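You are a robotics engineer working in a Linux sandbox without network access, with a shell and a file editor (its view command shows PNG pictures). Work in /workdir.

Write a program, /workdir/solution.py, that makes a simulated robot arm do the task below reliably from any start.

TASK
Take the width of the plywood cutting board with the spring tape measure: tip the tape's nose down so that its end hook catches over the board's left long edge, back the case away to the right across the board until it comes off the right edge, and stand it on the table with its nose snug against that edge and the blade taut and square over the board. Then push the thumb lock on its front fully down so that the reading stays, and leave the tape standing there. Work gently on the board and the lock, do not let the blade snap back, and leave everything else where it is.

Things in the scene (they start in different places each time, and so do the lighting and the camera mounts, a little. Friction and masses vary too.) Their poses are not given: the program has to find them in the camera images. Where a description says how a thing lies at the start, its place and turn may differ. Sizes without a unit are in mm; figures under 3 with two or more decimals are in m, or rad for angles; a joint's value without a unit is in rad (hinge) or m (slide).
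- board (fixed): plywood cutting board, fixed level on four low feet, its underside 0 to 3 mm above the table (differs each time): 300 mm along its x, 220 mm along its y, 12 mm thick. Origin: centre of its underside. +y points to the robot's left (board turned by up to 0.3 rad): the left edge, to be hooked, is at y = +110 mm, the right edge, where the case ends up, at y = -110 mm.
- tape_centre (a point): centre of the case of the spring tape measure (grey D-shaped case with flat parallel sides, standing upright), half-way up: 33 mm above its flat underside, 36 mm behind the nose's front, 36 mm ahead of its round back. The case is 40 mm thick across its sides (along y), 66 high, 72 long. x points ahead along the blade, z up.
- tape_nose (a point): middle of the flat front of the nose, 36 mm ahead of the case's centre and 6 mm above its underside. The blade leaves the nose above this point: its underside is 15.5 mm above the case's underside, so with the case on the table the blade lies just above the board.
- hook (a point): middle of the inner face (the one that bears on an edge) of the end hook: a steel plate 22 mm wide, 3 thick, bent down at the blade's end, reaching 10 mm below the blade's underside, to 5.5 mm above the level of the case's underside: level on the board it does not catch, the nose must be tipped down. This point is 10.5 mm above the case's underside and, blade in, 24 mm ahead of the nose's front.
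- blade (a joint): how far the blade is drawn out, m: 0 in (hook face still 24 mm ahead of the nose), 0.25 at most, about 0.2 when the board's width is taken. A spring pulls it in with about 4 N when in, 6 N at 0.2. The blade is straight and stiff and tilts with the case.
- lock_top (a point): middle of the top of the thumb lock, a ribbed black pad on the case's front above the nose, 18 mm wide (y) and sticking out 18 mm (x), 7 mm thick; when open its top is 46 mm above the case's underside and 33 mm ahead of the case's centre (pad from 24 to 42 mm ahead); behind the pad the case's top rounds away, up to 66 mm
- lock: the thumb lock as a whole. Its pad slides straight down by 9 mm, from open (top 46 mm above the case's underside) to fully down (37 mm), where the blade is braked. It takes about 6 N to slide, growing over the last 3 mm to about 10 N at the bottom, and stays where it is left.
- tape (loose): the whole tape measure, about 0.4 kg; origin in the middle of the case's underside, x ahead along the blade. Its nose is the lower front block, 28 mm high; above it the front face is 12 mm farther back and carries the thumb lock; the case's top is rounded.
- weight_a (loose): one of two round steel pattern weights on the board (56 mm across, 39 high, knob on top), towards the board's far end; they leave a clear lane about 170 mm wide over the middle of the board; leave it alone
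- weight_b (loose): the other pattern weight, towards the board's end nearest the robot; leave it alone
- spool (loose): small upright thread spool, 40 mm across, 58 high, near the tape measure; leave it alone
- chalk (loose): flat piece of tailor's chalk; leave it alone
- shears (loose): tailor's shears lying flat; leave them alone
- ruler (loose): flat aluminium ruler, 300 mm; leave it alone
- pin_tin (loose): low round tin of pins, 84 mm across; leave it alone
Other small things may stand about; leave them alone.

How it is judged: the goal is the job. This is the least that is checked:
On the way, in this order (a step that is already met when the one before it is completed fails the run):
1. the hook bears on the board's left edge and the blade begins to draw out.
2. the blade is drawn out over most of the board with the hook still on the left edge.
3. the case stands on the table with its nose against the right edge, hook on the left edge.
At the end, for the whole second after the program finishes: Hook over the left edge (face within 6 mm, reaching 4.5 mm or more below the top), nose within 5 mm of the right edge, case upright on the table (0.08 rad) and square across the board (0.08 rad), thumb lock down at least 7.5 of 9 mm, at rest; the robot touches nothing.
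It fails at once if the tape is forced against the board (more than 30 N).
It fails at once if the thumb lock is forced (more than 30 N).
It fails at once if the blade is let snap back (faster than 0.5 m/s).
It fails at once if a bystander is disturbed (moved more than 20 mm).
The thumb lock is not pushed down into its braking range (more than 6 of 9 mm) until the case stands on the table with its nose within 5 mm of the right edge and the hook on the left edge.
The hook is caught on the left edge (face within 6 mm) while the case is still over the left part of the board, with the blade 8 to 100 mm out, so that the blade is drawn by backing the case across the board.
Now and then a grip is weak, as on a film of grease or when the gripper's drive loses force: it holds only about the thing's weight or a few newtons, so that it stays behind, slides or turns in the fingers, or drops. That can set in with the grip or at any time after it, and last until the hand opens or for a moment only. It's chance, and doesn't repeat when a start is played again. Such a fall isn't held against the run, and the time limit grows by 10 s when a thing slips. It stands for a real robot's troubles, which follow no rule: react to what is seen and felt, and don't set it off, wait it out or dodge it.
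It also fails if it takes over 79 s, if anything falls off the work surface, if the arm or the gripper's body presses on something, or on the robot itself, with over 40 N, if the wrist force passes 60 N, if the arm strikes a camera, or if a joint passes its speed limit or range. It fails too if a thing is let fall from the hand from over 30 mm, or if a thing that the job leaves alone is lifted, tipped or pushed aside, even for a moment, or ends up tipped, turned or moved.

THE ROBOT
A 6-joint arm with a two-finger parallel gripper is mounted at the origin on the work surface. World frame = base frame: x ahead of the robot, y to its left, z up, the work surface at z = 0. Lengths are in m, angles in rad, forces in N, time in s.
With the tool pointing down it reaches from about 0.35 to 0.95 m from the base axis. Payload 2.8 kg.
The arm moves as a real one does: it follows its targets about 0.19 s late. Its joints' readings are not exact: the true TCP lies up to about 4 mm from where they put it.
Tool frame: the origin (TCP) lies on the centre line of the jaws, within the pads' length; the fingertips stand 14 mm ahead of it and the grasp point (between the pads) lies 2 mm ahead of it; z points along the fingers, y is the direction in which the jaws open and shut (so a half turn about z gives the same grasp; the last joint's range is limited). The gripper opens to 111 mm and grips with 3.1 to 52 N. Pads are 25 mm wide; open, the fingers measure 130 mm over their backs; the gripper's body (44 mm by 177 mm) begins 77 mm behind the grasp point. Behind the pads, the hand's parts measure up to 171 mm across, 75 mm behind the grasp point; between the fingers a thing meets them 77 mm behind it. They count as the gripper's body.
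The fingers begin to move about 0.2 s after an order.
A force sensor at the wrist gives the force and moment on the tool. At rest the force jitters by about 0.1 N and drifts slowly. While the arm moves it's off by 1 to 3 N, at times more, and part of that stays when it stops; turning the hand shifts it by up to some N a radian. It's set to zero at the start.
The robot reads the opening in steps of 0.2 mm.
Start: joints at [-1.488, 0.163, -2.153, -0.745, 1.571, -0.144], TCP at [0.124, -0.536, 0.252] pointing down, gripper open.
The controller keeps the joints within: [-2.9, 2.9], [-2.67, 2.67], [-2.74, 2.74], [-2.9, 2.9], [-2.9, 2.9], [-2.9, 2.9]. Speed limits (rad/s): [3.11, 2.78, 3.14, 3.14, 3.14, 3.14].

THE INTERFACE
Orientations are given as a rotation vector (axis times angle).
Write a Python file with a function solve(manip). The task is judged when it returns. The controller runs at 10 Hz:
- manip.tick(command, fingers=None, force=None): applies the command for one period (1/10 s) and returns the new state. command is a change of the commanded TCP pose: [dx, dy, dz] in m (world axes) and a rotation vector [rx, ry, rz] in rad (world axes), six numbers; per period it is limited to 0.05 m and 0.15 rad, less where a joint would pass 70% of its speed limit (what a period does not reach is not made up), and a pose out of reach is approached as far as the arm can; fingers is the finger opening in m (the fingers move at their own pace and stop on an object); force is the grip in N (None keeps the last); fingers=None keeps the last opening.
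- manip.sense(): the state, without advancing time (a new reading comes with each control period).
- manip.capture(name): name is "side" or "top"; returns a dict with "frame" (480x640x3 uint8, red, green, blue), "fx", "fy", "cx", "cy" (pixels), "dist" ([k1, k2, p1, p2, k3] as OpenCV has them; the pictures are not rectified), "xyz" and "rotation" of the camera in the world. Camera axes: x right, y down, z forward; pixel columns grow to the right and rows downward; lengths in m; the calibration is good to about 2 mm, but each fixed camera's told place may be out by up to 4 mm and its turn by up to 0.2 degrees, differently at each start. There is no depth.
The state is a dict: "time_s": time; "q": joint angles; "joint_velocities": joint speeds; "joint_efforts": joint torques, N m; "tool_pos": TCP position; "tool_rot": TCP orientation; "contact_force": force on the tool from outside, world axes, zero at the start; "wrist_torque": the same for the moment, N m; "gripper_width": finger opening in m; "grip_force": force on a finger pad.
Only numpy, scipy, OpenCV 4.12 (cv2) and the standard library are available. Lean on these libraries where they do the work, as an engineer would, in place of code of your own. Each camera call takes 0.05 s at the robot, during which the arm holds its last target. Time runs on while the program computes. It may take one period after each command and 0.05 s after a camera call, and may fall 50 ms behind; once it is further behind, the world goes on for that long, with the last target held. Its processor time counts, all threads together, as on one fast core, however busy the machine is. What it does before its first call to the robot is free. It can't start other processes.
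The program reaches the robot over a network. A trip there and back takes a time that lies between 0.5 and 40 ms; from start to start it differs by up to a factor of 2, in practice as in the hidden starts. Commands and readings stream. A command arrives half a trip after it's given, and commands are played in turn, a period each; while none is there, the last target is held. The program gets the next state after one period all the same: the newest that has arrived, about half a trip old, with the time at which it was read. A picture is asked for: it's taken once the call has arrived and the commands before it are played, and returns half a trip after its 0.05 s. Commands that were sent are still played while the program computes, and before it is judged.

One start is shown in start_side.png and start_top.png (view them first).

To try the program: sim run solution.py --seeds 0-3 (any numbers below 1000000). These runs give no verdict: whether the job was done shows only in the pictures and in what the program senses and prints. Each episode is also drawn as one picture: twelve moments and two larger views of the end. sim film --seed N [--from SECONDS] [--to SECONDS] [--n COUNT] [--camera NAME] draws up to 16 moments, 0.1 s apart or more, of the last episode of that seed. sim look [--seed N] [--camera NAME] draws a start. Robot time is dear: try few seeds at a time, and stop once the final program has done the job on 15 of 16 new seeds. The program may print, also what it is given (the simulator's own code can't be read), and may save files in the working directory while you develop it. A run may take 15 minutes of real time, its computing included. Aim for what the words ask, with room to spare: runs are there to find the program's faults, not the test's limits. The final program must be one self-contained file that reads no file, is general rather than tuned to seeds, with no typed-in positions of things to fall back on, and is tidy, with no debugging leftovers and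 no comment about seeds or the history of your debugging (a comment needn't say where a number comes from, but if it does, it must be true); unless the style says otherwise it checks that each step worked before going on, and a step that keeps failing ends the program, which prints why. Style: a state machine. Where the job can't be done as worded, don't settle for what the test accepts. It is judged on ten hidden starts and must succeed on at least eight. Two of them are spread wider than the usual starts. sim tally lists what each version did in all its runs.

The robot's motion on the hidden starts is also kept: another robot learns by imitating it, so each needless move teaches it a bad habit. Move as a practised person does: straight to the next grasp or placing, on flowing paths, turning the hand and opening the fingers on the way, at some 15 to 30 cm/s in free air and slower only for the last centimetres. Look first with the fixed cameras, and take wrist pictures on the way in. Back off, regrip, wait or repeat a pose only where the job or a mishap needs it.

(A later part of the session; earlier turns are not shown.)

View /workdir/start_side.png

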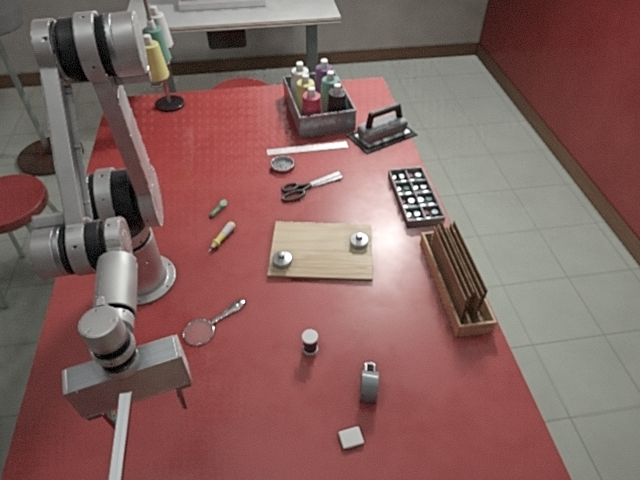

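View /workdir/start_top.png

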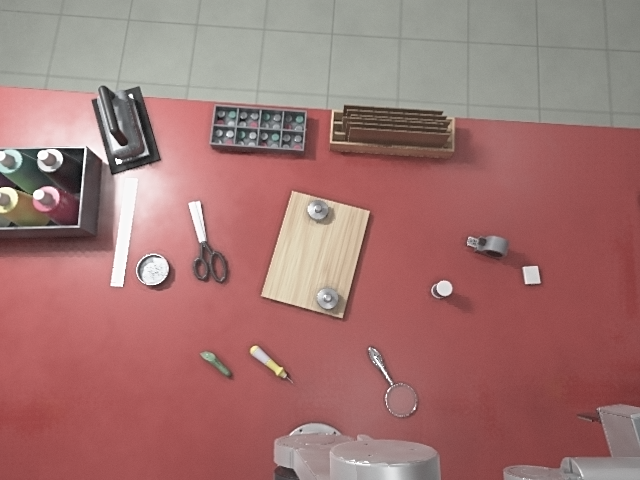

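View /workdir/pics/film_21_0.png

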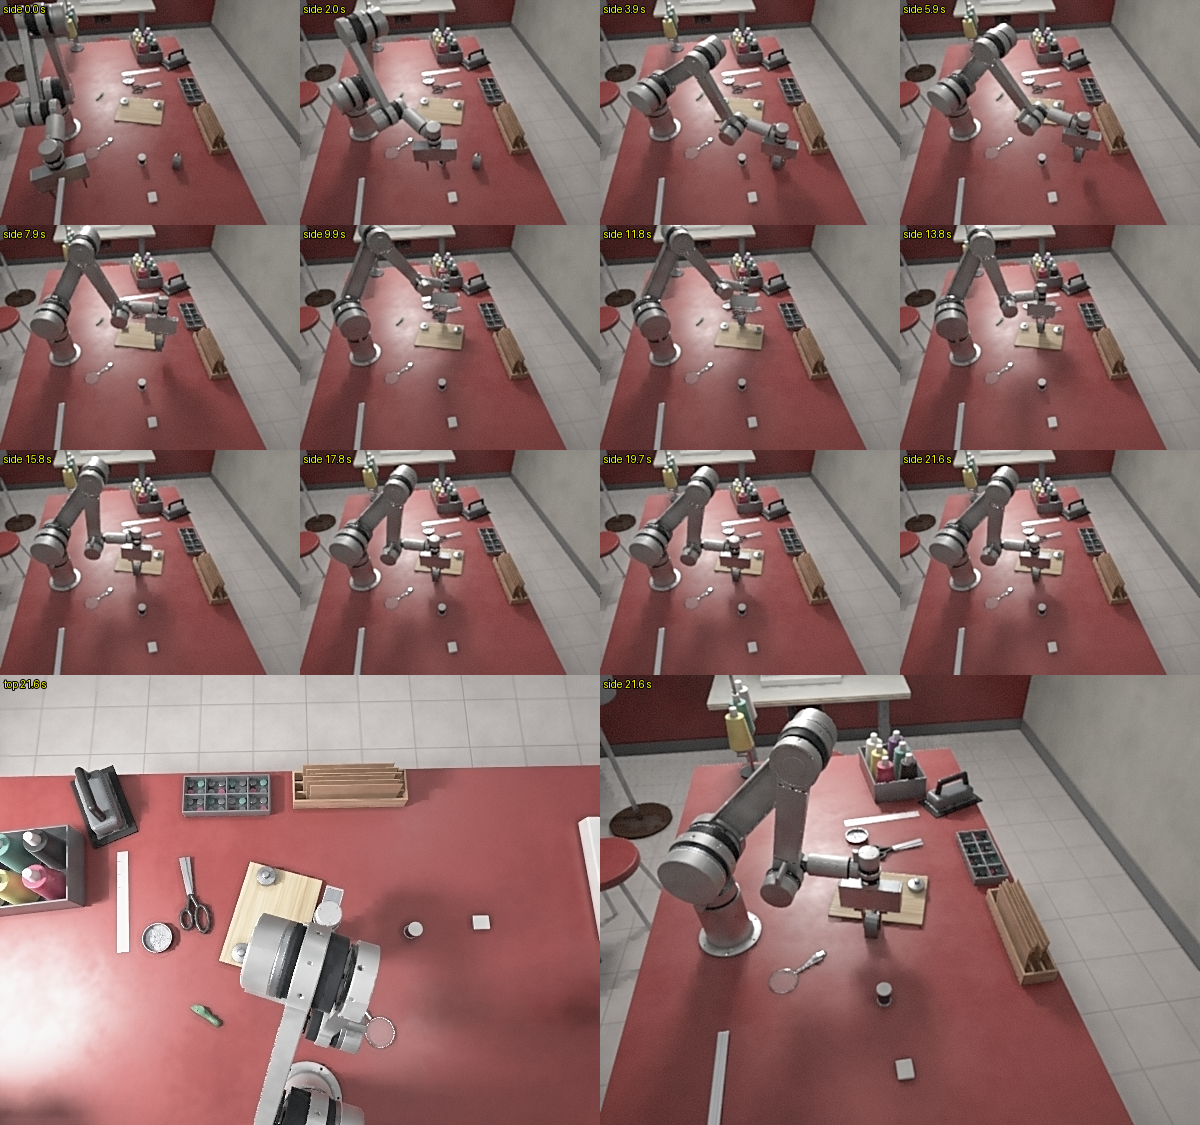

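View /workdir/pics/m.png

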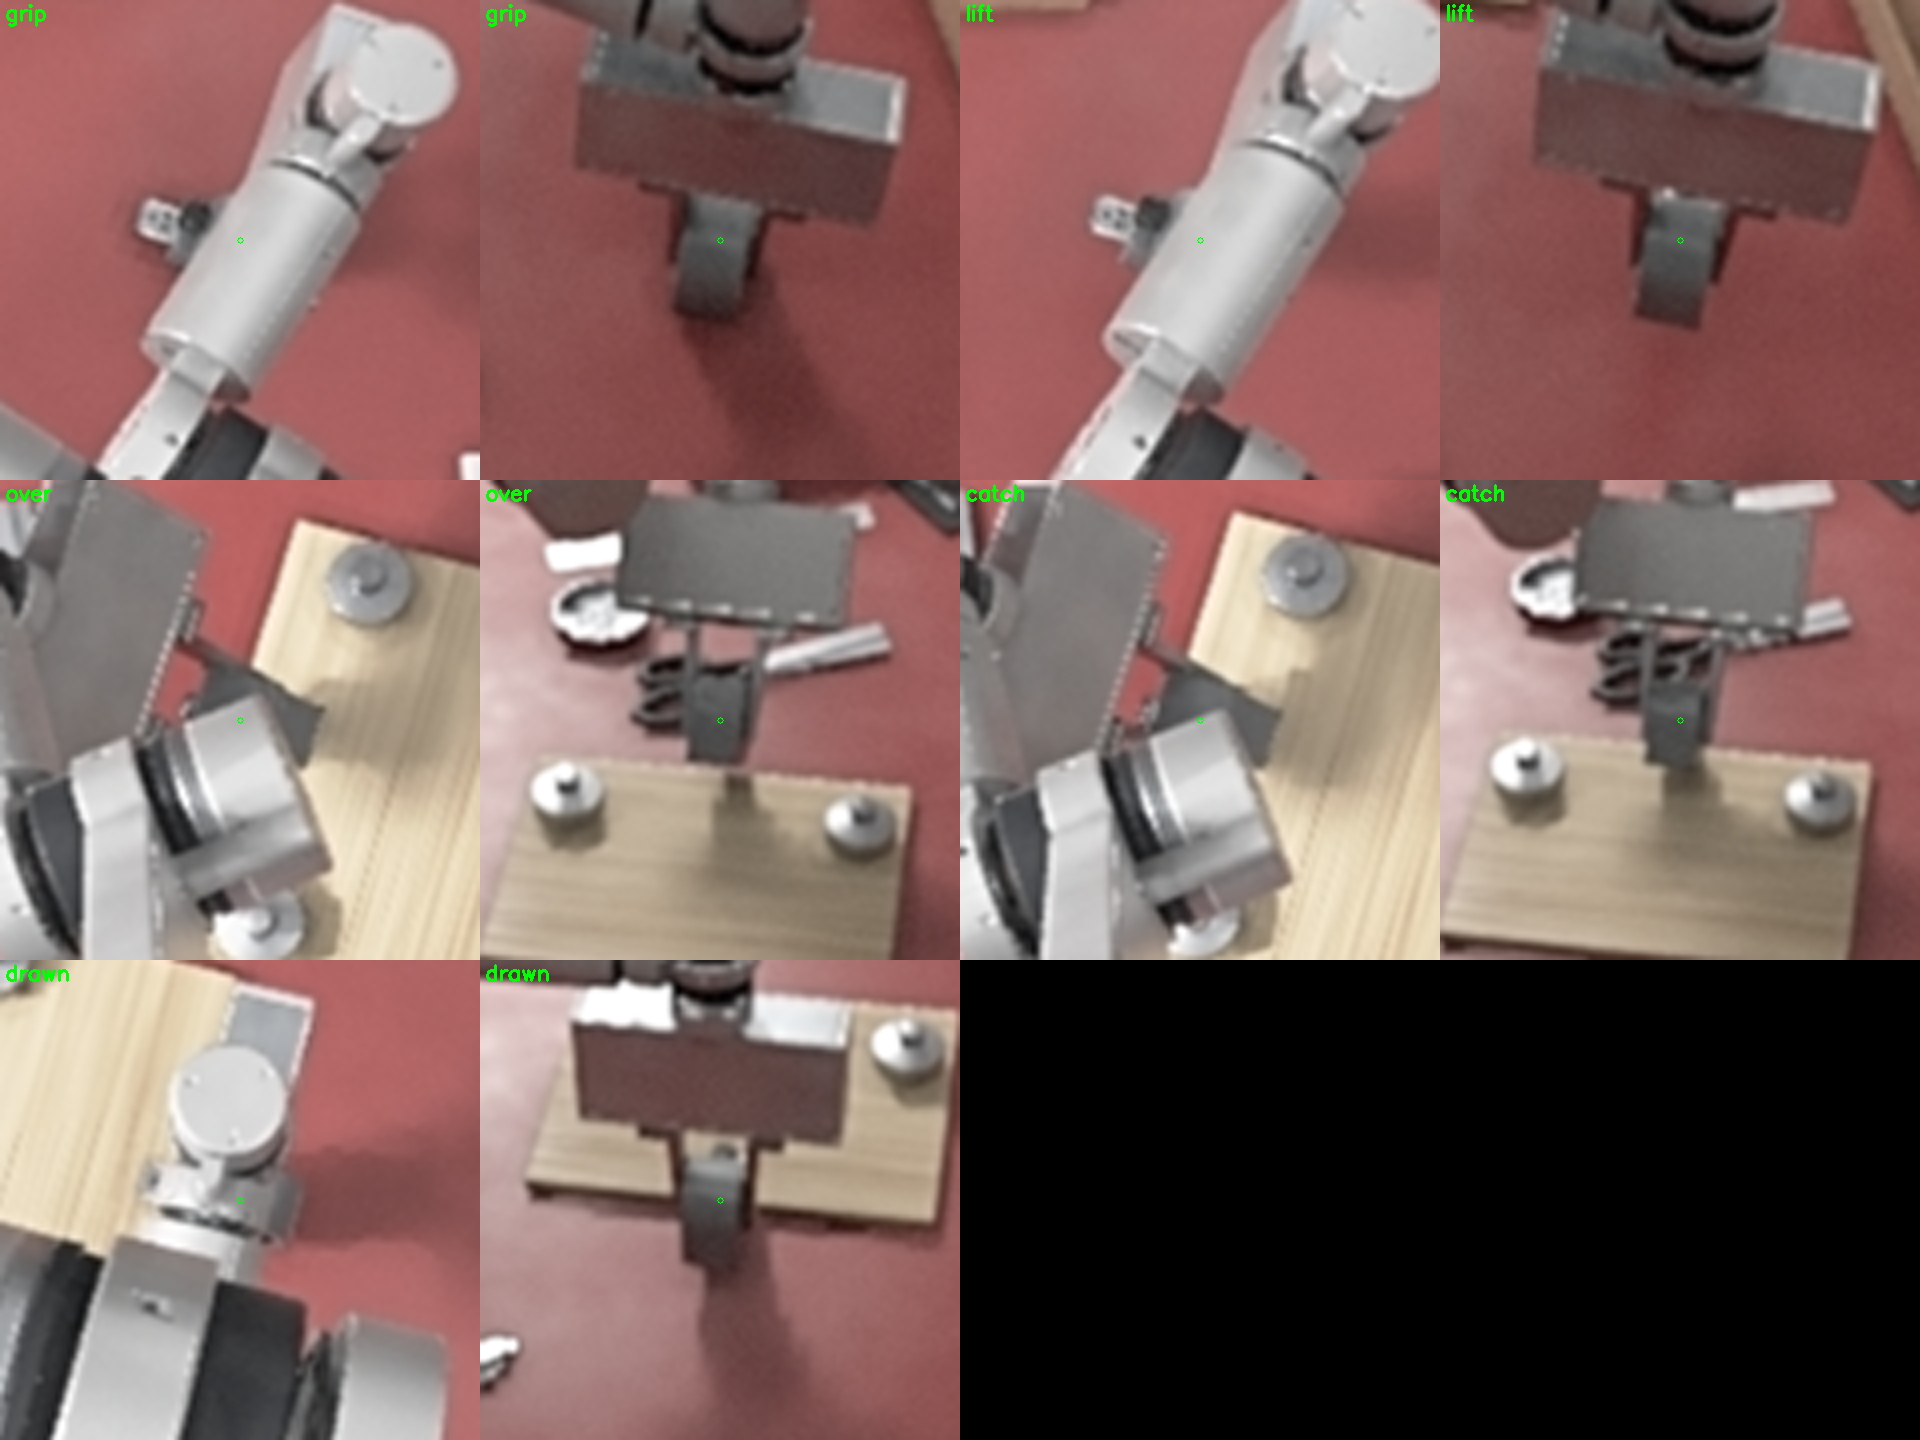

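```bash
cd /workdir/dev; cat > kin.py <<'E'
import pickle,numpy as np,itertools
from scipy.spatial.transform import Rotation as R
from scipy.optimize import least_squares
LOG,PICS,h,a,p=pickle.load(open('/workdir/data/run0.pkl','rb'))
Q=np.array([s['q'] for _,_,s in LOG]);P=np.array([s['tool_pos'] for _,_,s in LOG]);RR=R.from_rotvec([s['tool_rot'] for _,_,s in LOG])
def rv(ax,q): return R.from_rotvec(np.outer(q,ax))
X,Y,Z=np.eye(3)
best=[]
for s2,s3,s4,s5,s6 in itertools.product((1,-1),repeat=5):
  for a5 in (X,Z):
    Rs=[rv(Z,Q[:,0])]
    for ax,q in zip((s2*Y,s3*Y,s4*Y,s5*a5,s6*Y),Q.T[1:]): Rs.append(Rs[-1]*rv(ax,q))
    E=Rs[-1].inv()*RR; best.append(((E*E.mean().inv()).magnitude().max(),s2,s3,s4,s5,s6,a5,E.mean().as_matrix().round(3),Rs))
best.sort(key=lambda b:b[0])
for b in best[:3]: print(b[:8])
Rs=best[0][8]
cols=[np.tile(Z,(len(Q),1))]+[Rs[i].apply(v) for i,v in((0,Y),(1,Z),(1,X),(2,Z),(2,X),(3,Z),(3,X),(4,Y))]
A=np.stack([c.ravel() for c in cols],1);x=np.linalg.lstsq(A,P.ravel(),rcond=None)[0];print(x.round(5),np.abs(A@x-P.ravel()).max())
E
python3 kin.py
```

```text
(np.float64(1.5263043145882803e-15), 1, -1, 1, 1, -1, array([0., 0., 1.]), array([[-0., -1., -0.],
       [-0.,  0., -1.],
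       [ 1., -0., -0.]]))
(np.float64(0.7296349534385284), 1, -1, 1, -1, 1, array([0., 0., 1.]), array([[ 0.025,  0.982, -0.185],
       [-0.262,  0.185,  0.947],
       [ 0.965,  0.025,  0.262]]))
(np.float64(0.7482353167039084), -1, 1, -1, -1, -1, array([0., 0., 1.]), array([[-0.117,  0.983,  0.14 ],
       [ 0.127,  0.154, -0.98 ],
       [-0.985, -0.097, -0.143]]))
[ 0.29742  0.07914  0.41615 -0.       0.35059  0.       0.21918  0.
 -0.21788] 6.661338147750939e-16
```

```bash
cd /workdir/dev; cat > jt.py <<'E'
import pickle,numpy as np,sys,cv2
from scipy.spatial.transform import Rotation as R
np.set_printoptions(precision=1,suppress=True,linewidth=200,formatter={'float':lambda v:'%6.1f'%v})
X,Y,Z=np.eye(3)
AX=[Z,Y,-Y,Y,Z,-Y];LK=[.29742*Z+.07914*Y,.41615*Z,.35059*Z,.21918*Z,-.21788*Y,0*Z];T=np.array([[0,-1,0],[0,0,-1],[1,0,0.]])
def fk(q):
    M=np.eye(3);p=np.zeros(3);ax=[];o=[]
    for a,l,v in zip(AX,LK,q):
        ax.append(M@a);o.append(p);M=M@R.from_rotvec(a*v).as_matrix();p=p+M@l
    ax=np.array(ax);return p,M@T,np.vstack([np.cross(ax,p-np.array(o)).T,ax.T])
def ik(p,M,q):
    for _ in range(6):
        a,b,J=fk(q);q=q+np.linalg.solve(J,np.r_[p-a,R.from_matrix(M@b.T).as_rotvec()])
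    return q
if __name__=='__main__':
  LOG,PICS,h,a,p=pickle.load(open('/workdir/data/run0.pkl','rb'))
  C=np.array([ik(c[:3],R.from_euler('ZY',c[3:]).as_matrix()@np.diag([-1,1,-1]),s['q']) for _,c,s in LOG])
  Q=np.array([s['q'] for _,_,s in LOG]);E=np.array([s['joint_efforts'] for _,_,s in LOG])
  for i in range(3,len(C)):
    print('%-6s %5.2f'%(LOG[i][0],LOG[i][2]['time_s']),'dc',(C[i]-C[i-1])*1e3,'dq',(Q[i]-Q[i-1])*1e3,'e',(Q[i]-(C[i-1]*.2+.6*C[i-2]+.2*C[i-3]))*1e3)
E
python3 jt.py | sed -n '20,205p'
```

```text
reach   2.84 dc [   6.9   32.0   10.8  -21.2    0.0   13.6] dq [  25.9   36.5   37.5    1.4    0.0   48.0] e [  -5.1   -9.3   -7.1   -9.3    0.0   -7.8]
reach   2.94 dc [   1.4   29.4    2.1  -27.2    0.0    2.7] dq [  17.0   34.5   25.3   -0.4   -0.0   31.6] e [  -4.9   -9.3   -8.3   -1.6    0.0   -9.0]
reach   3.04 dc [   0.0   25.7    0.8  -24.9   -0.0    0.0] dq [   8.7   32.2   13.0  -17.3   -0.0   16.9] e [  -3.9   -9.1   -7.5    0.8    0.0   -7.3]
reach   3.14 dc [   0.0   21.3    1.4  -19.9    0.0    0.0] dq [   3.4   29.7    6.2  -23.6   -0.0    7.5] e [  -2.7   -8.6   -4.9    2.8    0.0   -4.2]
reach   3.24 dc [  -0.0   17.6    1.7  -15.9    0.0    0.0] dq [   1.2   27.8    3.8  -23.3   -0.0    3.0] e [  -1.8   -6.3   -2.2    3.8    0.0   -1.8]
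reach   3.34 dc [   0.0   14.1    1.7  -12.4    0.0    0.0] dq [   0.6   23.8    2.7  -19.9   -0.9    1.1] e [  -1.2   -3.9   -0.9    4.0   -0.9   -0.7]
reach   3.44 dc [   0.0    9.2    1.3   -8.0    0.0    0.0] dq [   0.4   18.8    2.3  -16.3   -0.1    0.4] e [  -0.8   -2.8   -0.2    3.6   -0.9   -0.2]
reach   3.54 dc [  -0.0    4.0    0.6   -3.5    0.0    0.0] dq [   0.3   13.9    1.9  -12.3   -0.0    0.2] e [  -0.4   -2.6    0.1    3.5   -1.0   -0.1]
reach   3.64 dc [   0.0    0.9    0.1   -0.7    0.0    0.0] dq [   0.2    9.1    1.3   -8.0   -0.0    0.1] e [  -0.2   -2.7    0.2    3.5   -1.0   -0.0]
w       3.74 dc [  -0.0   -0.0    0.0    0.0    0.0    0.0] dq [   0.1    4.6    0.7   -4.2   -0.8    0.0] e [  -0.1   -2.5    0.3    3.1   -1.7   -0.0]
w       3.84 dc [   0.0    0.0    0.0   -0.0    0.0    0.0] dq [   0.1    1.4    0.4   -1.9   -0.0    0.0] e [  -0.0   -2.4    0.5    2.3   -1.7    0.0]
close   3.94 dc [  -0.0    0.0   -0.0   -0.0    0.0    0.0] dq [   0.0    0.3    0.2   -0.7    0.0    0.0] e [   0.0   -2.3    0.6    1.8   -1.7    0.0]
close   4.04 dc [   0.0   -0.0    0.0    0.0   -0.0    0.0] dq [   0.0    0.3    0.0   -0.2   -0.0    0.0] e [   0.0   -2.0    0.7    1.6   -1.7    0.0]
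close   4.14 dc [   0.0    0.0   -0.0   -0.0    0.0    0.0] dq [   0.0    0.4   -0.0   -0.0   -0.0    0.0] e [   0.0   -1.6    0.6    1.5   -1.7    0.0]
close   4.24 dc [   0.0   -0.0    0.0    0.0    0.0   -0.0] dq [   0.0    0.3   -0.0   -0.0    0.0    0.0] e [   0.0   -1.3    0.6    1.5   -1.7    0.0]
close   4.34 dc [   0.0    0.0    0.0    0.0   -0.0    0.0] dq [   0.0    0.1    0.0   -0.0    0.0    0.0] e [   0.0   -1.2    0.6    1.5   -1.7    0.0]
close   4.44 dc [  -0.0   -0.0   -0.0   -0.0    0.0    0.0] dq [   0.0    0.0   -0.0   -0.0    0.0   -0.0] e [   0.0   -1.1    0.6    1.4   -1.7    0.0]
close   4.54 dc [   0.0   -0.0    0.0    0.0    0.0    0.0] dq [   0.0    0.0   -0.0    0.0    0.0    0.0] e [   0.0   -1.1    0.6    1.4   -1.7    0.0]
close   4.64 dc [   0.0    0.0    0.0    0.0    0.0    0.0] dq [  -0.0   -0.0   -0.0   -0.0   -0.0    0.0] e [   0.0   -1.1    0.6    1.4   -1.7    0.0]
close   4.74 dc [  -0.0    0.0   -0.0   -0.0   -0.0   -0.0] dq [   0.0   -0.0    0.0    0.0    0.0   -0.0] e [   0.0   -1.1    0.6    1.4   -1.7    0.0]
close   4.84 dc [   0.0    0.0    0.0    0.0    0.0    0.0] dq [  -0.0    0.0   -0.0   -0.0   -0.0    0.0] e [   0.0   -1.1    0.6    1.4   -1.7    0.0]
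lift    5.08 dc [   0.0   -2.7   -0.4    2.3   -0.0    0.0] dq [   0.0   -0.0    0.0    0.0    0.0   -0.0] e [   0.0   -1.1    0.6    1.4   -1.7    0.0]
lift    5.17 dc [   0.0  -10.8   -1.5    9.3    0.0    0.0] dq [   0.0    0.0   -0.0   -0.0   -0.0    0.0] e [   0.0   -0.6    0.7    1.0   -1.7    0.0]
lift    5.28 dc [   0.0  -21.5   -2.5   19.0    0.0   -0.0] dq [  -0.0   -0.1   -0.0    0.1    0.0   -0.0] e [   0.0    3.1    1.2   -2.2   -1.7    0.0]
lift    5.38 dc [   0.0  -29.2   -2.3   27.0    0.0    0.0] dq [  -0.0   -7.4   -0.1   11.4   -0.0   -0.0] e [   0.0    7.1    2.6   -0.6   -1.7    0.0]
lift    5.47 dc [   0.0  -31.3   -1.0   30.4    0.0    0.0] dq [  -0.0  -23.1    0.0   21.0   -0.0    0.0] e [   0.0    4.9    4.9    1.7   -1.7    0.0]
lift    5.58 dc [  -0.0  -29.0    0.6   29.6   -0.0    0.0] dq [   0.0  -32.8   -0.3   25.7    0.0   -0.0] e [   0.0    0.2    6.5    1.4   -1.7    0.0]
lift    5.67 dc [   0.0  -22.6    1.4   24.1    0.0    0.0] dq [  -0.0  -33.3   -2.6   29.0    0.0    0.0] e [   0.0   -2.6    4.8    0.8   -1.7    0.0]
lift    5.78 dc [   0.0  -13.2    1.3   14.5    0.0    0.0] dq [   0.0  -28.2   -1.1   27.5   -0.0   -0.0] e [   0.0   -2.5    3.3   -0.3   -1.7    0.0]
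lift    5.88 dc [   0.0   -4.9    0.6    5.5    0.0    0.0] dq [  -0.0  -20.7   -0.0   21.9    0.0    0.0] e [   0.0   -1.2    2.1   -1.7   -1.7    0.0]
lift    5.97 dc [   0.0   -0.8    0.1    0.9    0.0    0.0] dq [   0.0  -12.3   -0.0   14.2    0.0   -0.0] e [   0.0   -0.1    0.9   -2.2   -1.7    0.0]
w       6.08 dc [  -0.0   -0.0   -0.0   -0.0    0.0    0.0] dq [  -0.0   -5.0   -0.0    7.3    0.0    0.0] e [   0.0    0.7    0.3   -1.2   -1.7    0.0]
w       6.17 dc [   0.0    0.0    0.0    0.0    0.0    0.0] dq [  -0.0   -1.0   -0.0    3.1    0.0   -0.0] e [   0.0    1.1    0.1    0.3   -1.7    0.0]
w       6.28 dc [   0.0   -0.0    0.0    0.0    0.0    0.0] dq [   0.0   -0.2   -0.0    1.1   -0.0   -0.0] e [   0.0    1.1    0.1    1.2   -1.7    0.0]
w       6.38 dc [   0.0    0.0    0.0    0.0    0.0    0.0] dq [  -0.0   -0.5    0.0    0.3   -0.0    0.0] e [   0.0    0.6    0.1    1.5   -1.7    0.0]
carry   6.60 dc [   2.8   -1.8   -5.0   -3.7   -2.6    2.4] dq [   0.0   -1.2   -0.0    0.1    0.0    0.0] e [   0.0   -0.5    0.1    1.6   -1.7    0.0]
carry   6.70 dc [  11.3   -7.2  -19.6  -14.7  -10.5    9.7] dq [   0.6   -0.6   -0.0   -0.0   -0.0    1.4] e [   0.1   -0.8    1.1    2.4   -1.2    0.9]
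carry   6.80 dc [  23.2  -13.8  -37.8  -28.0  -21.1   19.9] dq [   5.1   -3.0   -8.0   -0.6   -5.0    4.7] e [   1.2   -1.3   -0.1    7.0   -2.5    2.3]
carry   6.90 dc [  33.2  -17.6  -48.9  -35.3  -29.3   28.6] dq [  13.0   -7.7  -23.7  -18.8  -13.0   11.8] e [   2.3   -1.5   -3.4    3.3   -4.5    3.8]
carry   7.00 dc [  38.0  -17.5  -49.2  -33.9  -32.2   32.9] dq [  23.0  -13.3  -36.2  -27.1  -20.6   19.8] e [   2.5   -1.6   -3.2    3.0   -4.5    4.0]
carry   7.10 dc [  39.9  -16.0  -45.0  -28.8  -32.4   34.9] dq [  31.3  -16.6  -44.0  -30.8  -26.7   26.7] e [   1.6   -1.4   -0.5    5.8   -2.9    3.0]
carry   7.20 dc [  41.8  -14.7  -40.7  -23.3  -32.5   37.0] dq [  36.5  -17.1  -45.9  -30.8  -30.0   31.2] e [   0.6   -1.3    1.9    8.1   -1.2    1.7]
carry   7.30 dc [  43.6  -13.7  -36.4  -17.2  -32.5   39.2] dq [  39.4  -16.2  -43.9  -27.6  -31.5   34.3] e [   0.1   -1.4    3.0    9.3   -0.3    1.0]
carry   7.40 dc [  45.4  -12.8  -32.0  -10.7  -32.2   41.5] dq [  41.5  -14.9  -40.4  -22.7  -32.0   36.8] e [  -0.1   -1.5    3.3    9.9    0.2    0.8]
carry   7.50 dc [  47.1  -12.1  -27.4   -3.5  -31.8   43.8] dq [  43.4  -13.8  -36.4  -16.9  -32.1   39.1] e [  -0.2   -1.6    3.4   10.1    0.5    0.8]
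carry   7.60 dc [  48.6  -11.7  -22.6    4.1  -31.1   46.2] dq [  45.2  -13.0  -32.0  -10.4  -31.9   41.5] e [  -0.4   -1.8    3.3   10.3    0.7    0.7]
carry   7.70 dc [  50.0  -11.3  -17.7   12.2  -30.1   48.6] dq [  46.9  -12.3  -27.4   -3.3  -31.5   43.8] e [  -0.5   -1.9    3.2   10.4    0.9    0.7]
carry   7.80 dc [  51.2  -10.9  -12.5   20.6  -28.9   51.0] dq [  48.4  -11.8  -22.8    0.0  -30.8   46.2] e [  -0.7   -2.0    3.0    6.2    1.2    0.7]
carry   7.90 dc [  52.1  -10.5   -7.1   29.2  -27.4   53.2] dq [  49.8  -11.4  -17.5    5.3  -30.0   48.6] e [  -0.9   -2.1    3.2   -0.7    1.3    0.6]
carry   8.00 dc [  52.8   -9.9   -1.4   37.8  -25.5   55.2] dq [  51.0  -11.0  -12.6   21.1  -28.5   50.9] e [  -1.0   -2.3    3.0   -0.2    1.6    0.6]
carry   8.10 dc [  53.2   -9.0    4.4   46.1  -23.4   57.0] dq [  51.9  -10.5   -7.2   29.0  -27.1   53.1] e [  -1.1   -2.3    2.9   -0.4    1.9    0.5]
carry   8.20 dc [  53.3   -7.6   10.4   54.0  -21.1   58.5] dq [  52.6   -9.9   -1.6   37.4  -25.3   55.1] e [  -1.3   -2.3    2.6   -0.7    2.0    0.4]
carry   8.30 dc [  53.1   -5.7   16.5   61.2  -18.6   59.5] dq [  53.0   -9.0   -0.0   45.5  -23.2   56.8] e [  -1.4   -2.4   -1.8   -1.3    2.2    0.3]
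carry   8.40 dc [  52.7   -3.2   22.8   67.6  -15.9   60.2] dq [  53.1   -7.4    5.0   54.0  -20.7   58.2] e [  -1.5   -2.3   -7.2   -1.1    2.5    0.1]
carry   8.50 dc [  52.0   -0.2   29.0   73.0  -13.1   60.3] dq [  53.0   -5.6   16.5   60.1  -18.6   59.3] e [  -1.6   -2.3   -7.3   -2.1    2.5   -0.1]
carry   8.60 dc [  51.0    3.3   35.2   77.4  -10.3   60.0] dq [  52.5   -3.2   22.7   66.8  -15.8   59.9] e [  -1.7   -2.4   -7.3   -2.7    2.6   -0.2]
carry   8.70 dc [  47.3    7.6   38.7   75.5   -7.2   56.2] dq [  51.8   -0.5   28.7   72.2  -13.0   60.0] e [  -1.8   -2.8   -7.6   -3.3    2.7   -0.5]
carry   8.80 dc [  37.2   12.2   34.2   58.3   -4.1   44.4] dq [  50.1    0.0   33.8   74.3  -10.1   58.3] e [  -2.2   -6.2   -8.5   -5.1    2.9   -1.5]
carry   8.90 dc [  22.1   15.1   20.6   27.7   -1.7   26.4] dq [  45.2    2.3   35.5   67.9   -7.2   52.3] e [  -3.0  -11.6  -10.1   -9.7    2.9   -3.8]
carry   9.00 dc [   8.5   15.7    6.1   -1.0   -0.5   10.2] dq [  35.5   10.0   30.0   50.8   -4.3   40.6] e [  -3.7  -13.4  -12.5  -14.5    2.8   -6.3]
carry   9.10 dc [   1.5   13.5   -1.1  -13.1   -0.1    1.8] dq [  22.7   15.3   19.8   27.7   -2.8   26.1] e [  -3.5  -12.7  -13.1  -14.9    2.0   -7.0]
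carry   9.20 dc [  -0.0    8.7   -1.7  -10.4    0.0    0.0] dq [  10.5   18.9   11.5    7.9   -1.9   13.5] e [  -2.9   -9.0   -9.1   -9.4    0.7   -5.3]
carry   9.30 dc [   0.0    3.7   -0.7   -4.3    0.0    0.0] dq [   3.2   17.1    4.3    0.0   -0.9    5.8] e [  -2.3   -4.9   -5.0    0.7   -0.0   -2.7]
carry   9.40 dc [  -0.0    0.7   -0.1   -0.9    0.0    0.0] dq [   0.7   10.8    1.2   -0.1   -0.4    2.2] e [  -1.9   -2.7   -2.4   10.4   -0.5   -0.8]
w       9.50 dc [   0.0    0.0   -0.0   -0.0    0.0    0.0] dq [   0.3    4.5    0.8   -6.3   -0.0    0.8] e [  -1.5   -2.3   -0.9    9.0   -0.5   -0.1]
w       9.60 dc [   0.0   -0.0   -0.0    0.0    0.0    0.0] dq [   0.4    0.9    0.8   -3.6   -0.0    0.3] e [  -1.2   -2.6    0.1    6.7   -0.5    0.2]
w       9.70 dc [   0.0    0.0    0.0   -0.0    0.0    0.0] dq [   0.3    0.1    0.3   -1.7   -0.8    0.1] e [  -0.9   -2.6    0.4    5.2   -1.3    0.3]
w       9.80 dc [   0.0   -0.0    0.0    0.0    0.0    0.0] dq [   0.2    0.4    0.1   -0.8    0.0    0.0] e [  -0.6   -2.3    0.6    4.4   -1.3    0.3]
down   10.03 dc [   0.0    0.5   -0.1   -0.6    0.0   -0.0] dq [   0.2    0.9    0.1   -0.8    0.0    0.0] e [  -0.4   -1.4    0.7    3.6   -1.3    0.3]
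down   10.13 dc [   0.0    2.2   -0.4   -2.6    0.0    0.0] dq [   0.0    0.2    0.0   -0.4   -0.0    0.0] e [  -0.4   -1.2    0.7    3.3   -1.3    0.3]
down   10.23 dc [   0.0    4.4   -0.8   -5.1    0.0    0.0] dq [   0.0    0.9    0.0   -1.4   -0.0   -0.0] e [  -0.4   -1.1    0.9    2.8   -1.3    0.3]
down   10.33 dc [  -0.0    6.0   -1.0   -7.0    0.0    0.0] dq [   0.0    2.4    0.0   -3.1   -0.0    0.0] e [  -0.4   -1.0    1.3    2.4   -1.3    0.3]
down   10.43 dc [   0.0    6.6   -1.0   -7.6    0.0    0.0] dq [  -0.0    4.4    0.0   -5.0    0.0    0.0] e [  -0.4   -0.9    2.0    2.3   -1.3    0.3]
down   10.53 dc [  -0.0    6.1   -0.9   -7.0    0.0    0.0] dq [  -0.0    5.9   -0.0   -6.5    0.0   -0.0] e [  -0.4   -0.8    3.0    2.7   -1.3    0.3]
down   10.63 dc [   0.0    4.5   -0.6   -5.1    0.0    0.0] dq [  -0.0    6.4    0.0   -6.9    0.0    0.0] e [  -0.4   -0.7    3.9    3.1   -1.3    0.3]
down   10.73 dc [   0.0    2.2   -0.3   -2.5    0.0    0.0] dq [  -0.0    5.7   -0.0   -6.2    0.0    0.0] e [  -0.4   -0.9    4.8    3.6   -1.3    0.3]
down   10.83 dc [  -0.0    0.6   -0.1   -0.6    0.0    0.0] dq [   0.0    4.1    0.0   -4.6    0.0   -0.0] e [  -0.4   -1.1    5.4    4.0   -1.3    0.3]
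w      10.93 dc [   0.0    0.0    0.0   -0.0    0.0    0.0] dq [  -0.0    2.1   -1.5   -2.7    0.0    0.0] e [  -0.4   -1.4    4.2    3.9   -1.3    0.3]
w      11.03 dc [   0.0   -0.0   -0.0   -0.0    0.0    0.0] dq [   0.0    0.6   -1.8   -1.0    0.0   -0.0] e [  -0.4   -1.5    2.5    3.8   -1.3    0.3]
w      11.13 dc [   0.0    0.0    0.0   -0.0    0.0    0.0] dq [  -0.0    0.0   -0.7   -0.6   -0.0    0.0] e [  -0.4   -1.6    1.8    3.4   -1.3    0.3]
w      11.23 dc [  -0.0   -0.0   -0.0    0.0    0.0    0.0] dq [   0.0   -0.0   -0.4   -0.2    0.0   -0.0] e [  -0.4   -1.6    1.4    3.2   -1.3    0.3]
catch  11.33 dc [  -0.8   -0.5   -1.6   -1.5   -0.4   -0.8] dq [  -0.0   -0.0   -0.3   -0.1   -0.0    0.0] e [  -0.4   -1.6    1.1    3.2   -1.3    0.3]
catch  11.43 dc [  -2.4   -1.5   -4.8   -4.5   -1.1   -2.4] dq [  -0.0   -0.0   -0.7   -0.7   -0.0   -0.0] e [  -0.2   -1.5    0.7    2.8   -1.2    0.5]
catch  11.53 dc [  -3.2   -2.0   -6.3   -6.0   -1.4   -3.2] dq [   0.0   -0.0   -2.4   -2.3    0.0    0.0] e [   0.7   -0.9    0.1    2.3   -0.8    1.5]
catch  11.63 dc [  -3.2   -1.9   -6.3   -6.0   -1.5   -3.3] dq [  -0.0    0.0   -4.5   -4.1    0.0   -1.6] e [   2.9    0.5    0.0    2.3    0.2    2.1]
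catch  11.73 dc [  -3.2   -1.9   -6.3   -6.0   -1.5   -3.3] dq [  -0.2   -0.0   -5.7   -5.2   -2.0   -3.7] e [   5.7    2.3    0.3    2.8   -0.4    1.5]
catch  11.83 dc [  -2.6   -1.5   -5.0   -4.8   -1.2   -2.6] dq [  -3.7    0.0   -6.1   -5.7   -1.7   -3.6] e [   5.2    4.2    0.5    3.1   -0.6    1.2]
catch  11.93 dc [  -1.1   -0.6   -2.2   -2.1   -0.5   -1.2] dq [  -5.2   -1.4   -5.8   -5.3   -1.5   -3.3] e [   3.1    4.7    0.7    3.6   -0.7    1.1]
catch  12.03 dc [  -0.2   -0.1   -0.3   -0.3   -0.1   -0.2] dq [  -4.0   -3.6   -4.1   -4.2   -1.2   -2.4] e [   1.5    2.4    1.2    3.9   -0.7    1.2]
w      12.13 dc [  -0.0    0.0    0.0    0.0   -0.0   -0.0] dq [  -2.1   -3.0   -2.1   -2.4   -0.4   -1.4] e [   0.6    0.2    1.5    3.8   -0.6    1.0]
w      12.23 dc [   0.0    0.0    0.0    0.0    0.0    0.0] dq [  -0.6   -1.2   -0.7   -1.2    0.1   -0.6] e [   0.3   -0.8    1.4    3.3   -0.4    0.7]
w      12.33 dc [  -0.0    0.0    0.0   -0.0    0.0   -0.0] dq [  -0.2   -0.1   -0.3   -0.4    0.0   -0.2] e [   0.2   -0.9    1.1    3.0   -0.3    0.5]
w      12.43 dc [   0.0    0.0    0.0    0.0    0.0    0.0] dq [  -0.1   -0.0   -0.1   -0.1    0.0   -0.1] e [   0.1   -0.9    1.0    2.8   -0.3    0.4]
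draw   12.67 dc [  -2.1   -1.4   -5.8  -10.9    3.8   -4.9] dq [  -0.2   -0.0   -0.2   -0.1    0.0   -0.2] e [  -0.1   -0.9    0.9    2.8   -0.2    0.3]
draw   12.77 dc [  -8.4   -5.1  -22.3  -42.5   14.9  -19.0] dq [  -0.7   -0.4   -2.4   -4.6    0.1   -2.5] e [  -0.4   -1.1   -0.4    0.3   -0.8   -1.2]
draw   12.87 dc [ -17.1   -8.2  -41.8  -80.6   29.6  -36.0] dq [  -3.5   -2.6  -10.6  -20.3    4.2   -9.4] e [  -1.0   -1.8   -3.0   -5.0   -1.8   -3.9]
draw   12.97 dc [ -24.1   -7.5  -51.7 -101.4   39.7  -45.4] dq [  -9.4   -5.0  -24.4  -47.6   17.2  -21.5] e [  -1.6   -1.8   -4.6   -8.8   -0.3   -5.8]
draw   13.07 dc [ -26.2   -3.9  -48.9  -97.3   40.2  -44.0] dq [ -16.5   -7.1  -38.5  -74.5   28.3  -33.5] e [  -1.3   -1.4   -3.2   -6.2   -0.7   -4.8]
draw   13.17 dc [ -25.4   -0.7  -41.5  -83.2   35.7  -38.4] dq [ -22.1   -6.8  -45.8  -88.8   35.2  -40.0] e [  -0.3   -1.3    0.1    1.4   -3.3   -1.6]
draw   13.27 dc [ -24.3    1.4  -35.6  -71.5   31.4  -34.0] dq [ -24.6   -4.3  -45.3  -88.7   36.5  -40.4] e [   0.6   -1.6    2.8    8.0   -6.0    1.2]
draw   13.37 dc [ -23.3    2.7  -30.8  -61.9   27.7  -30.5] dq [ -24.9   -1.3  -41.0  -81.2   34.4  -37.6] e [   1.1   -1.9    3.6   10.5   -7.3    2.2]
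draw   13.47 dc [ -22.2    3.4  -27.0  -53.8   24.1  -27.7] dq [ -24.2   -0.0  -36.0  -71.6   31.2  -34.2] e [   1.2   -3.2    3.4   10.8   -7.6    2.2]
draw   13.57 dc [ -21.3    3.8  -23.8  -46.9   21.0  -25.4] dq [ -23.2   -0.0  -31.5  -62.7   27.8  -30.9] e [   1.2   -5.7    3.0   10.3   -7.6    1.9]
draw   13.67 dc [ -20.4    3.9  -21.3  -41.3   18.2  -23.6] dq [ -22.3   -0.0  -27.6  -54.7   24.3  -28.1] e [   1.2   -9.1    2.5    9.7   -7.4    1.6]
draw   13.77 dc [ -19.7    3.9  -19.3  -36.8   15.9  -22.2] dq [ -21.3    0.6  -24.3  -47.9   21.2  -25.8] e [   1.1  -12.3    2.2    8.9   -7.3    1.3]
draw   13.87 dc [ -19.2    3.8  -17.6  -33.0   13.9  -21.1] dq [ -20.8    3.2  -21.9  -41.9   14.3  -23.8] e [   0.8  -12.9    1.7    8.5  -11.3    1.1]
draw   13.97 dc [ -18.7    3.7  -16.2  -29.8   12.1  -20.2] dq [ -20.2    4.1  -19.8  -37.3   17.6  -22.5] e [   0.3  -12.7    1.3    8.2   -9.7    0.9]
draw   14.07 dc [ -18.3    3.7  -15.0  -27.3   10.8  -19.6] dq [ -19.3    3.9  -17.8  -33.6   14.0  -21.3] e [   0.2  -12.6    1.1    7.7   -9.5    0.7]
draw   14.17 dc [ -18.1    3.7  -14.1  -25.5    9.8  -19.2] dq [ -18.8    3.8  -16.4  -30.5   12.8  -20.4] e [   0.1  -12.6    0.9    7.2   -8.9    0.5]
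draw   14.27 dc [ -18.0    3.9  -13.3  -24.1    9.2  -18.9] dq [ -18.5    5.7  -15.1  -28.8   13.6  -19.9] e [   0.0  -10.6    0.8    5.9   -6.2    0.2]
draw   14.37 dc [ -18.0    3.9  -12.6  -22.8    8.6  -18.7] dq [ -18.3    7.3  -14.3  -26.2   11.6  -19.4] e [  -0.2   -7.0    0.7    5.2   -4.5    0.0]
draw   14.47 dc [ -17.9    3.9  -11.9  -21.5    7.9  -18.5] dq [ -18.2    6.4  -13.4  -24.6   10.3  -19.1] e [  -0.3   -4.4    0.5    4.8   -3.5   -0.1]
draw   14.57 dc [ -17.7    3.9  -11.2  -20.2    7.2  -18.3] dq [ -18.0    5.0  -12.6  -23.2    9.2  -18.8] e [  -0.4   -3.4    0.5    4.4   -2.9   -0.2]
draw   14.67 dc [ -17.6    3.8  -10.6  -19.0    6.6  -18.1] dq [ -17.9    4.2  -11.9  -21.7    8.3  -18.5] e [  -0.4   -3.2    0.5    4.3   -2.5   -0.2]
draw   14.77 dc [ -17.5    3.7  -10.0  -17.9    6.0  -17.9] dq [ -17.8    4.0  -11.3  -20.3    7.5  -18.3] e [  -0.4   -3.1    0.5    4.2   -2.2   -0.2]
draw   14.87 dc [ -17.5    3.7   -9.5  -16.9    5.5  -17.8] dq [ -17.6    3.9  -10.6  -19.1    6.8  -18.1] e [  -0.4   -3.0    0.5    4.1   -2.0   -0.3]
draw   14.97 dc [ -17.4    3.6   -9.0  -16.0    5.1  -17.7] dq [ -17.6    3.8  -10.1  -18.0    6.1  -18.0] e [  -0.4   -2.9    0.5    4.0   -1.9   -0.3]
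draw   15.07 dc [ -17.4    3.5   -8.5  -15.2    4.7  -17.6] dq [ -17.5    3.7   -9.5  -17.0    5.6  -17.8] e [  -0.4   -2.9    0.5    4.0   -1.8   -0.3]
draw   15.17 dc [ -17.4    3.5   -8.1  -14.4    4.3  -17.6] dq [ -17.4    3.6   -9.0  -16.0    5.1  -17.7] e [  -0.4   -2.9    0.4    3.9   -1.7   -0.3]
draw   15.27 dc [ -17.4    3.4   -7.6  -13.7    4.0  -17.6] dq [ -17.4    3.5   -8.5  -15.2    4.7  -17.7] e [  -0.4   -2.9    0.4    3.9   -1.7   -0.3]
draw   15.37 dc [ -17.4    3.3   -7.2  -13.0    3.8  -17.5] dq [ -17.4    3.5   -8.1  -14.4    4.4  -17.6] e [  -0.4   -3.0    0.4    3.9   -1.6   -0.3]
draw   15.47 dc [ -17.4    3.3   -6.8  -12.3    3.5  -17.5] dq [ -17.4    3.4   -7.6  -13.7    4.1  -17.6] e [  -0.4   -3.0    0.4    3.9   -1.6   -0.3]
draw   15.57 dc [ -17.4    3.2   -6.4  -11.7    3.3  -17.5] dq [ -17.4    3.3   -7.2  -13.0    3.8  -17.5] e [  -0.4   -3.0    0.4    3.9   -1.6   -0.3]
draw   15.67 dc [ -17.4    3.1   -6.0  -11.1    3.1  -17.5] dq [ -17.4    3.3   -6.8  -12.3    3.5  -17.5] e [  -0.4   -3.0    0.4    3.8   -1.6   -0.3]
draw   15.77 dc [ -17.4    3.0   -5.6  -10.5    2.9  -17.5] dq [ -17.4    3.2   -6.4  -11.7    3.3  -17.5] e [  -0.4   -3.0    0.4    3.8   -1.6   -0.3]
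draw   15.87 dc [ -17.4    2.9   -5.2   -9.9    2.8  -17.5] dq [ -17.4    3.1   -6.0  -11.1    3.1  -17.5] e [  -0.4   -3.0    0.4    3.8   -1.6   -0.3]
draw   15.97 dc [ -16.0    2.6   -4.5   -8.6    2.5  -16.1] dq [ -17.4    3.0   -5.6  -10.5    2.9  -17.5] e [  -0.4   -3.1    0.4    3.8   -1.6   -0.3]
draw   16.07 dc [ -11.8    1.9   -3.1   -6.0    1.8  -11.9] dq [ -16.9    2.9   -5.1   -9.6    2.7  -16.8] e [  -0.2   -3.1    0.5    4.0   -1.6    0.1]
draw   16.17 dc [  -6.1    0.9   -1.5   -3.0    0.9   -6.1] dq [ -15.0    2.5   -4.2   -8.0    2.2  -14.7] e [   0.4   -3.1    0.7    4.3   -1.8    0.9]
draw   16.27 dc [  -1.7    0.3   -0.4   -0.8    0.2   -1.7] dq [ -11.0    1.8   -2.9   -5.6    1.6  -10.7] e [   0.9   -3.2    0.8    4.6   -1.9    1.8]
draw   16.37 dc [  -0.1    0.0   -0.0   -0.0    0.0   -0.1] dq [  -6.2    1.0   -1.6   -3.2    1.0   -6.3] e [   1.0   -3.2    0.8    4.6   -1.8    1.9]
w      16.47 dc [   0.0   -0.0    0.0    0.0    0.0   -0.0] dq [  -2.5    0.3   -0.7   -1.4    0.5   -2.9] e [   0.8   -3.3    0.6    4.2   -1.7    1.2]
w      16.57 dc [  -0.0    0.0    0.0    0.0   -0.0    0.0] dq [  -0.7    0.0   -0.3   -0.5    0.2   -1.1] e [   0.5   -3.3    0.5    3.9   -1.5    0.4]
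w      16.67 dc [  -0.0    0.0   -0.0   -0.0    0.0    0.0] dq [  -0.2    0.0   -0.1   -0.2    0.1   -0.4] e [   0.3   -3.3    0.4    3.7   -1.5    0.1]
w      16.77 dc [   0.0   -0.0    0.0    0.0   -0.0    0.0] dq [  -0.1    0.1   -0.0   -0.1    0.0   -0.1] e [   0.2   -3.2    0.3    3.7   -1.5   -0.1]
lower  16.99 dc [  -0.6    1.2   -0.1   -1.3    1.0   -0.6] dq [  -0.2    0.1   -0.0   -0.0    0.0   -0.1] e [  -0.0   -3.1    0.3    3.6   -1.5   -0.2]
lower  17.09 dc [  -2.4    4.6   -0.3   -5.2    4.0   -2.4] dq [  -0.3    0.3   -0.0   -0.6    0.1   -0.3] e [  -0.2   -3.0    0.3    3.3   -1.6   -0.3]
lower  17.19 dc [  -4.8    9.3   -0.5  -10.2    8.1   -4.8] dq [  -1.1    1.8   -0.1   -2.6    2.5   -1.2] e [  -0.4   -2.8    0.3    2.5   -0.5   -0.7]
lower  17.29 dc [  -6.6   12.7   -0.5  -13.8   11.1   -6.6] dq [  -2.7    5.1   -0.3   -6.1    4.8   -2.9] e [  -0.6   -2.6    0.3    1.9    0.0   -1.0]
lower  17.39 dc [  -7.2   13.9   -0.4  -14.7   12.1   -7.2] dq [  -4.7    9.2   -0.4   -9.9    7.9   -4.7] e [  -0.7   -2.4    0.3    1.9    0.0   -1.0]
lower  17.49 dc [  -7.2   13.8   -0.2  -14.3   12.1   -7.2] dq [  -6.2   12.4   -0.5  -12.6   10.2   -6.1] e [  -0.6   -2.2    0.3    2.5   -0.5   -0.7]
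lower  17.59 dc [  -7.0   13.4   -0.0  -13.5   11.8   -7.0] dq [  -7.0   13.7   -0.4  -13.7   11.4   -6.8] e [  -0.5   -2.1    0.3    3.2   -1.0   -0.4]
lower  17.69 dc [  -6.1   11.5    0.1  -11.3   10.2   -6.1] dq [  -7.1   13.6   -0.2  -13.8   11.7   -7.0] e [  -0.4   -2.2    0.3    3.6   -1.4   -0.2]
lower  17.79 dc [  -4.1    7.7    0.1   -7.4    6.8   -4.1] dq [  -6.7   12.7   -0.1  -12.8   11.1   -6.6] e [  -0.2   -2.6    0.3    4.0   -1.9    0.1]
lower  17.89 dc [  -1.8    3.5    0.1   -3.3    3.1   -1.8] dq [  -5.6   10.4   -0.0  -11.8    9.6   -5.9] e [   0.0   -3.3    0.2    3.2   -2.1    0.0]
lower  17.99 dc [  -0.4    0.8    0.0   -0.7    0.7   -0.4] dq [  -3.9    6.7    0.0   -8.3    6.7   -3.9] e [   0.1   -4.2    0.1    2.3   -2.2    0.2]
w      18.09 dc [  -0.0    0.0    0.0   -0.0    0.0    0.0] dq [  -2.2    3.6    0.0   -4.2    3.4   -1.9] e [  -0.0   -4.4    0.0    1.7   -2.1    0.3]
w      18.19 dc [   0.0    0.0    0.0    0.0    0.0    0.0] dq [  -0.9    1.4   -0.0   -1.8    1.6   -1.2] e [  -0.3   -4.1   -0.0    1.0   -1.5   -0.3]
w      18.29 dc [   0.0   -0.0   -0.0    0.0    0.0    0.0] dq [  -0.3    0.3    0.0   -0.7    0.6   -0.3] e [  -0.5   -3.9   -0.0    0.5   -1.0   -0.5]
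w      18.39 dc [   0.0   -0.0    0.0    0.0   -0.0    0.0] dq [  -0.1    0.1    0.0   -0.2    0.2   -0.1] e [  -0.6   -3.9   -0.0    0.3   -0.8   -0.6]
nose   18.49 dc [   1.9   -0.1    0.4    0.5    0.0    1.9] dq [  -0.0    0.0   -0.0   -0.0    0.0    0.0] e [  -0.6   -3.8   -0.0    0.3   -0.8   -0.6]
nose   18.59 dc [   1.9   -0.1    0.4    0.5    0.0    1.9] dq [  -0.0    0.0   -0.0   -0.0    0.0    0.0] e [  -1.0   -3.8   -0.1    0.2   -0.8   -1.0]
nose   18.69 dc [   1.9   -0.1    0.4    0.5    0.0    1.9] dq [  -0.0   -0.0    0.0   -0.0    0.0   -0.0] e [  -2.5   -3.7   -0.4   -0.2   -0.8   -2.5]
nose   18.79 dc [   1.9   -0.1    0.4    0.5    0.0    1.9] dq [   0.0    0.0    0.0   -0.0   -0.0   -0.0] e [  -4.3   -3.6   -0.7   -0.7   -0.8   -4.4]
nose   18.89 dc [   1.9   -0.1    0.4    0.5    0.0    1.9] dq [   0.0    0.0   -0.0    0.0    0.0    1.8] e [  -6.2   -3.4   -1.1   -1.2   -0.8   -4.4]
nose   18.99 dc [   1.9   -0.1    0.4    0.5    0.0    1.9] dq [   0.0    0.0   -0.0    0.0    0.0    1.8] e [  -8.0   -3.3   -1.5   -1.7   -0.8   -4.5]
nose   19.09 dc [   1.9   -0.1    0.4    0.5   -0.0    1.9] dq [   0.0   -0.0    0.0   -0.0    0.0    1.9] e [  -9.9   -3.1   -1.9   -2.2   -0.7   -4.5]
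nose   19.19 dc [   1.9   -0.1    0.4    0.5    0.0    1.9] dq [   1.2   -0.0    0.1   -0.1   -0.3    2.6] e [ -10.6   -3.0   -2.1   -2.9   -1.0   -3.7]
nose   19.29 dc [   1.9   -0.1    0.4    0.5    0.0    1.9] dq [   1.6    0.0    0.0   -0.0    0.0    1.9] e [ -10.8   -2.9   -2.5   -3.4   -1.0   -3.7]
nose   19.39 dc [   1.9   -0.1    0.4    0.5   -0.0    1.9] dq [   1.8    0.0    0.0   -0.0    0.0    1.9] e [ -10.9   -2.7   -2.9   -3.9   -1.0   -3.7]
nose   19.49 dc [   1.9   -0.1    0.4    0.5    0.0    1.9] dq [   1.9   -0.0    0.0    0.0    0.0    1.9] e [ -10.9   -2.6   -3.3   -4.4   -1.0   -3.7]
nose   19.59 dc [   1.9   -0.2    0.4    0.6    0.0    1.9] dq [   1.9   -0.0   -0.0    0.0   -0.0    1.9] e [ -10.9   -2.4   -3.7   -5.0   -1.0   -3.7]
nose   19.69 dc [   1.9   -0.2    0.4    0.6    0.0    1.9] dq [   1.9    0.0   -0.0    0.0    0.0    1.9] e [ -10.9   -2.3   -4.1   -5.5   -1.0   -3.7]
nose   19.79 dc [   1.9   -0.2    0.4    0.6    0.0    1.9] dq [   1.8   -0.0    0.0   -0.0   -0.2    1.8] e [ -10.9   -2.1   -4.4   -6.1   -1.2   -3.7]
w      19.89 dc [   0.0   -0.0    0.0    0.0    0.0    0.0] dq [   1.1   -0.0    0.0   -0.1   -1.5    1.6] e [ -11.7   -2.0   -4.8   -6.8   -2.8   -4.0]
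w      19.99 dc [   0.0    0.0    0.0   -0.0   -0.0    0.0] dq [   0.7   -0.0    0.0   -0.0   -1.1    1.1] e [ -12.5   -1.9   -5.1   -7.3   -3.9   -4.4]
w      20.09 dc [   0.0   -0.0   -0.0    0.0    0.0    0.0] dq [   0.2   -0.0    0.0   -0.0   -0.4    0.5] e [ -12.7   -1.9   -5.2   -7.4   -4.3   -4.3]
w      20.19 dc [  -0.0    0.0    0.0   -0.0    0.0    0.0] dq [   0.1   -0.0    0.0   -0.0   -0.1    0.2] e [ -12.6   -1.9   -5.2   -7.4   -4.4   -4.1]
stand  20.29 dc [   0.0    2.7    0.4   -2.3    0.0    0.0] dq [   0.0   -0.0    0.0    0.0   -0.0    0.1] e [ -12.6   -1.9   -5.2   -7.4   -4.4   -4.0]
```

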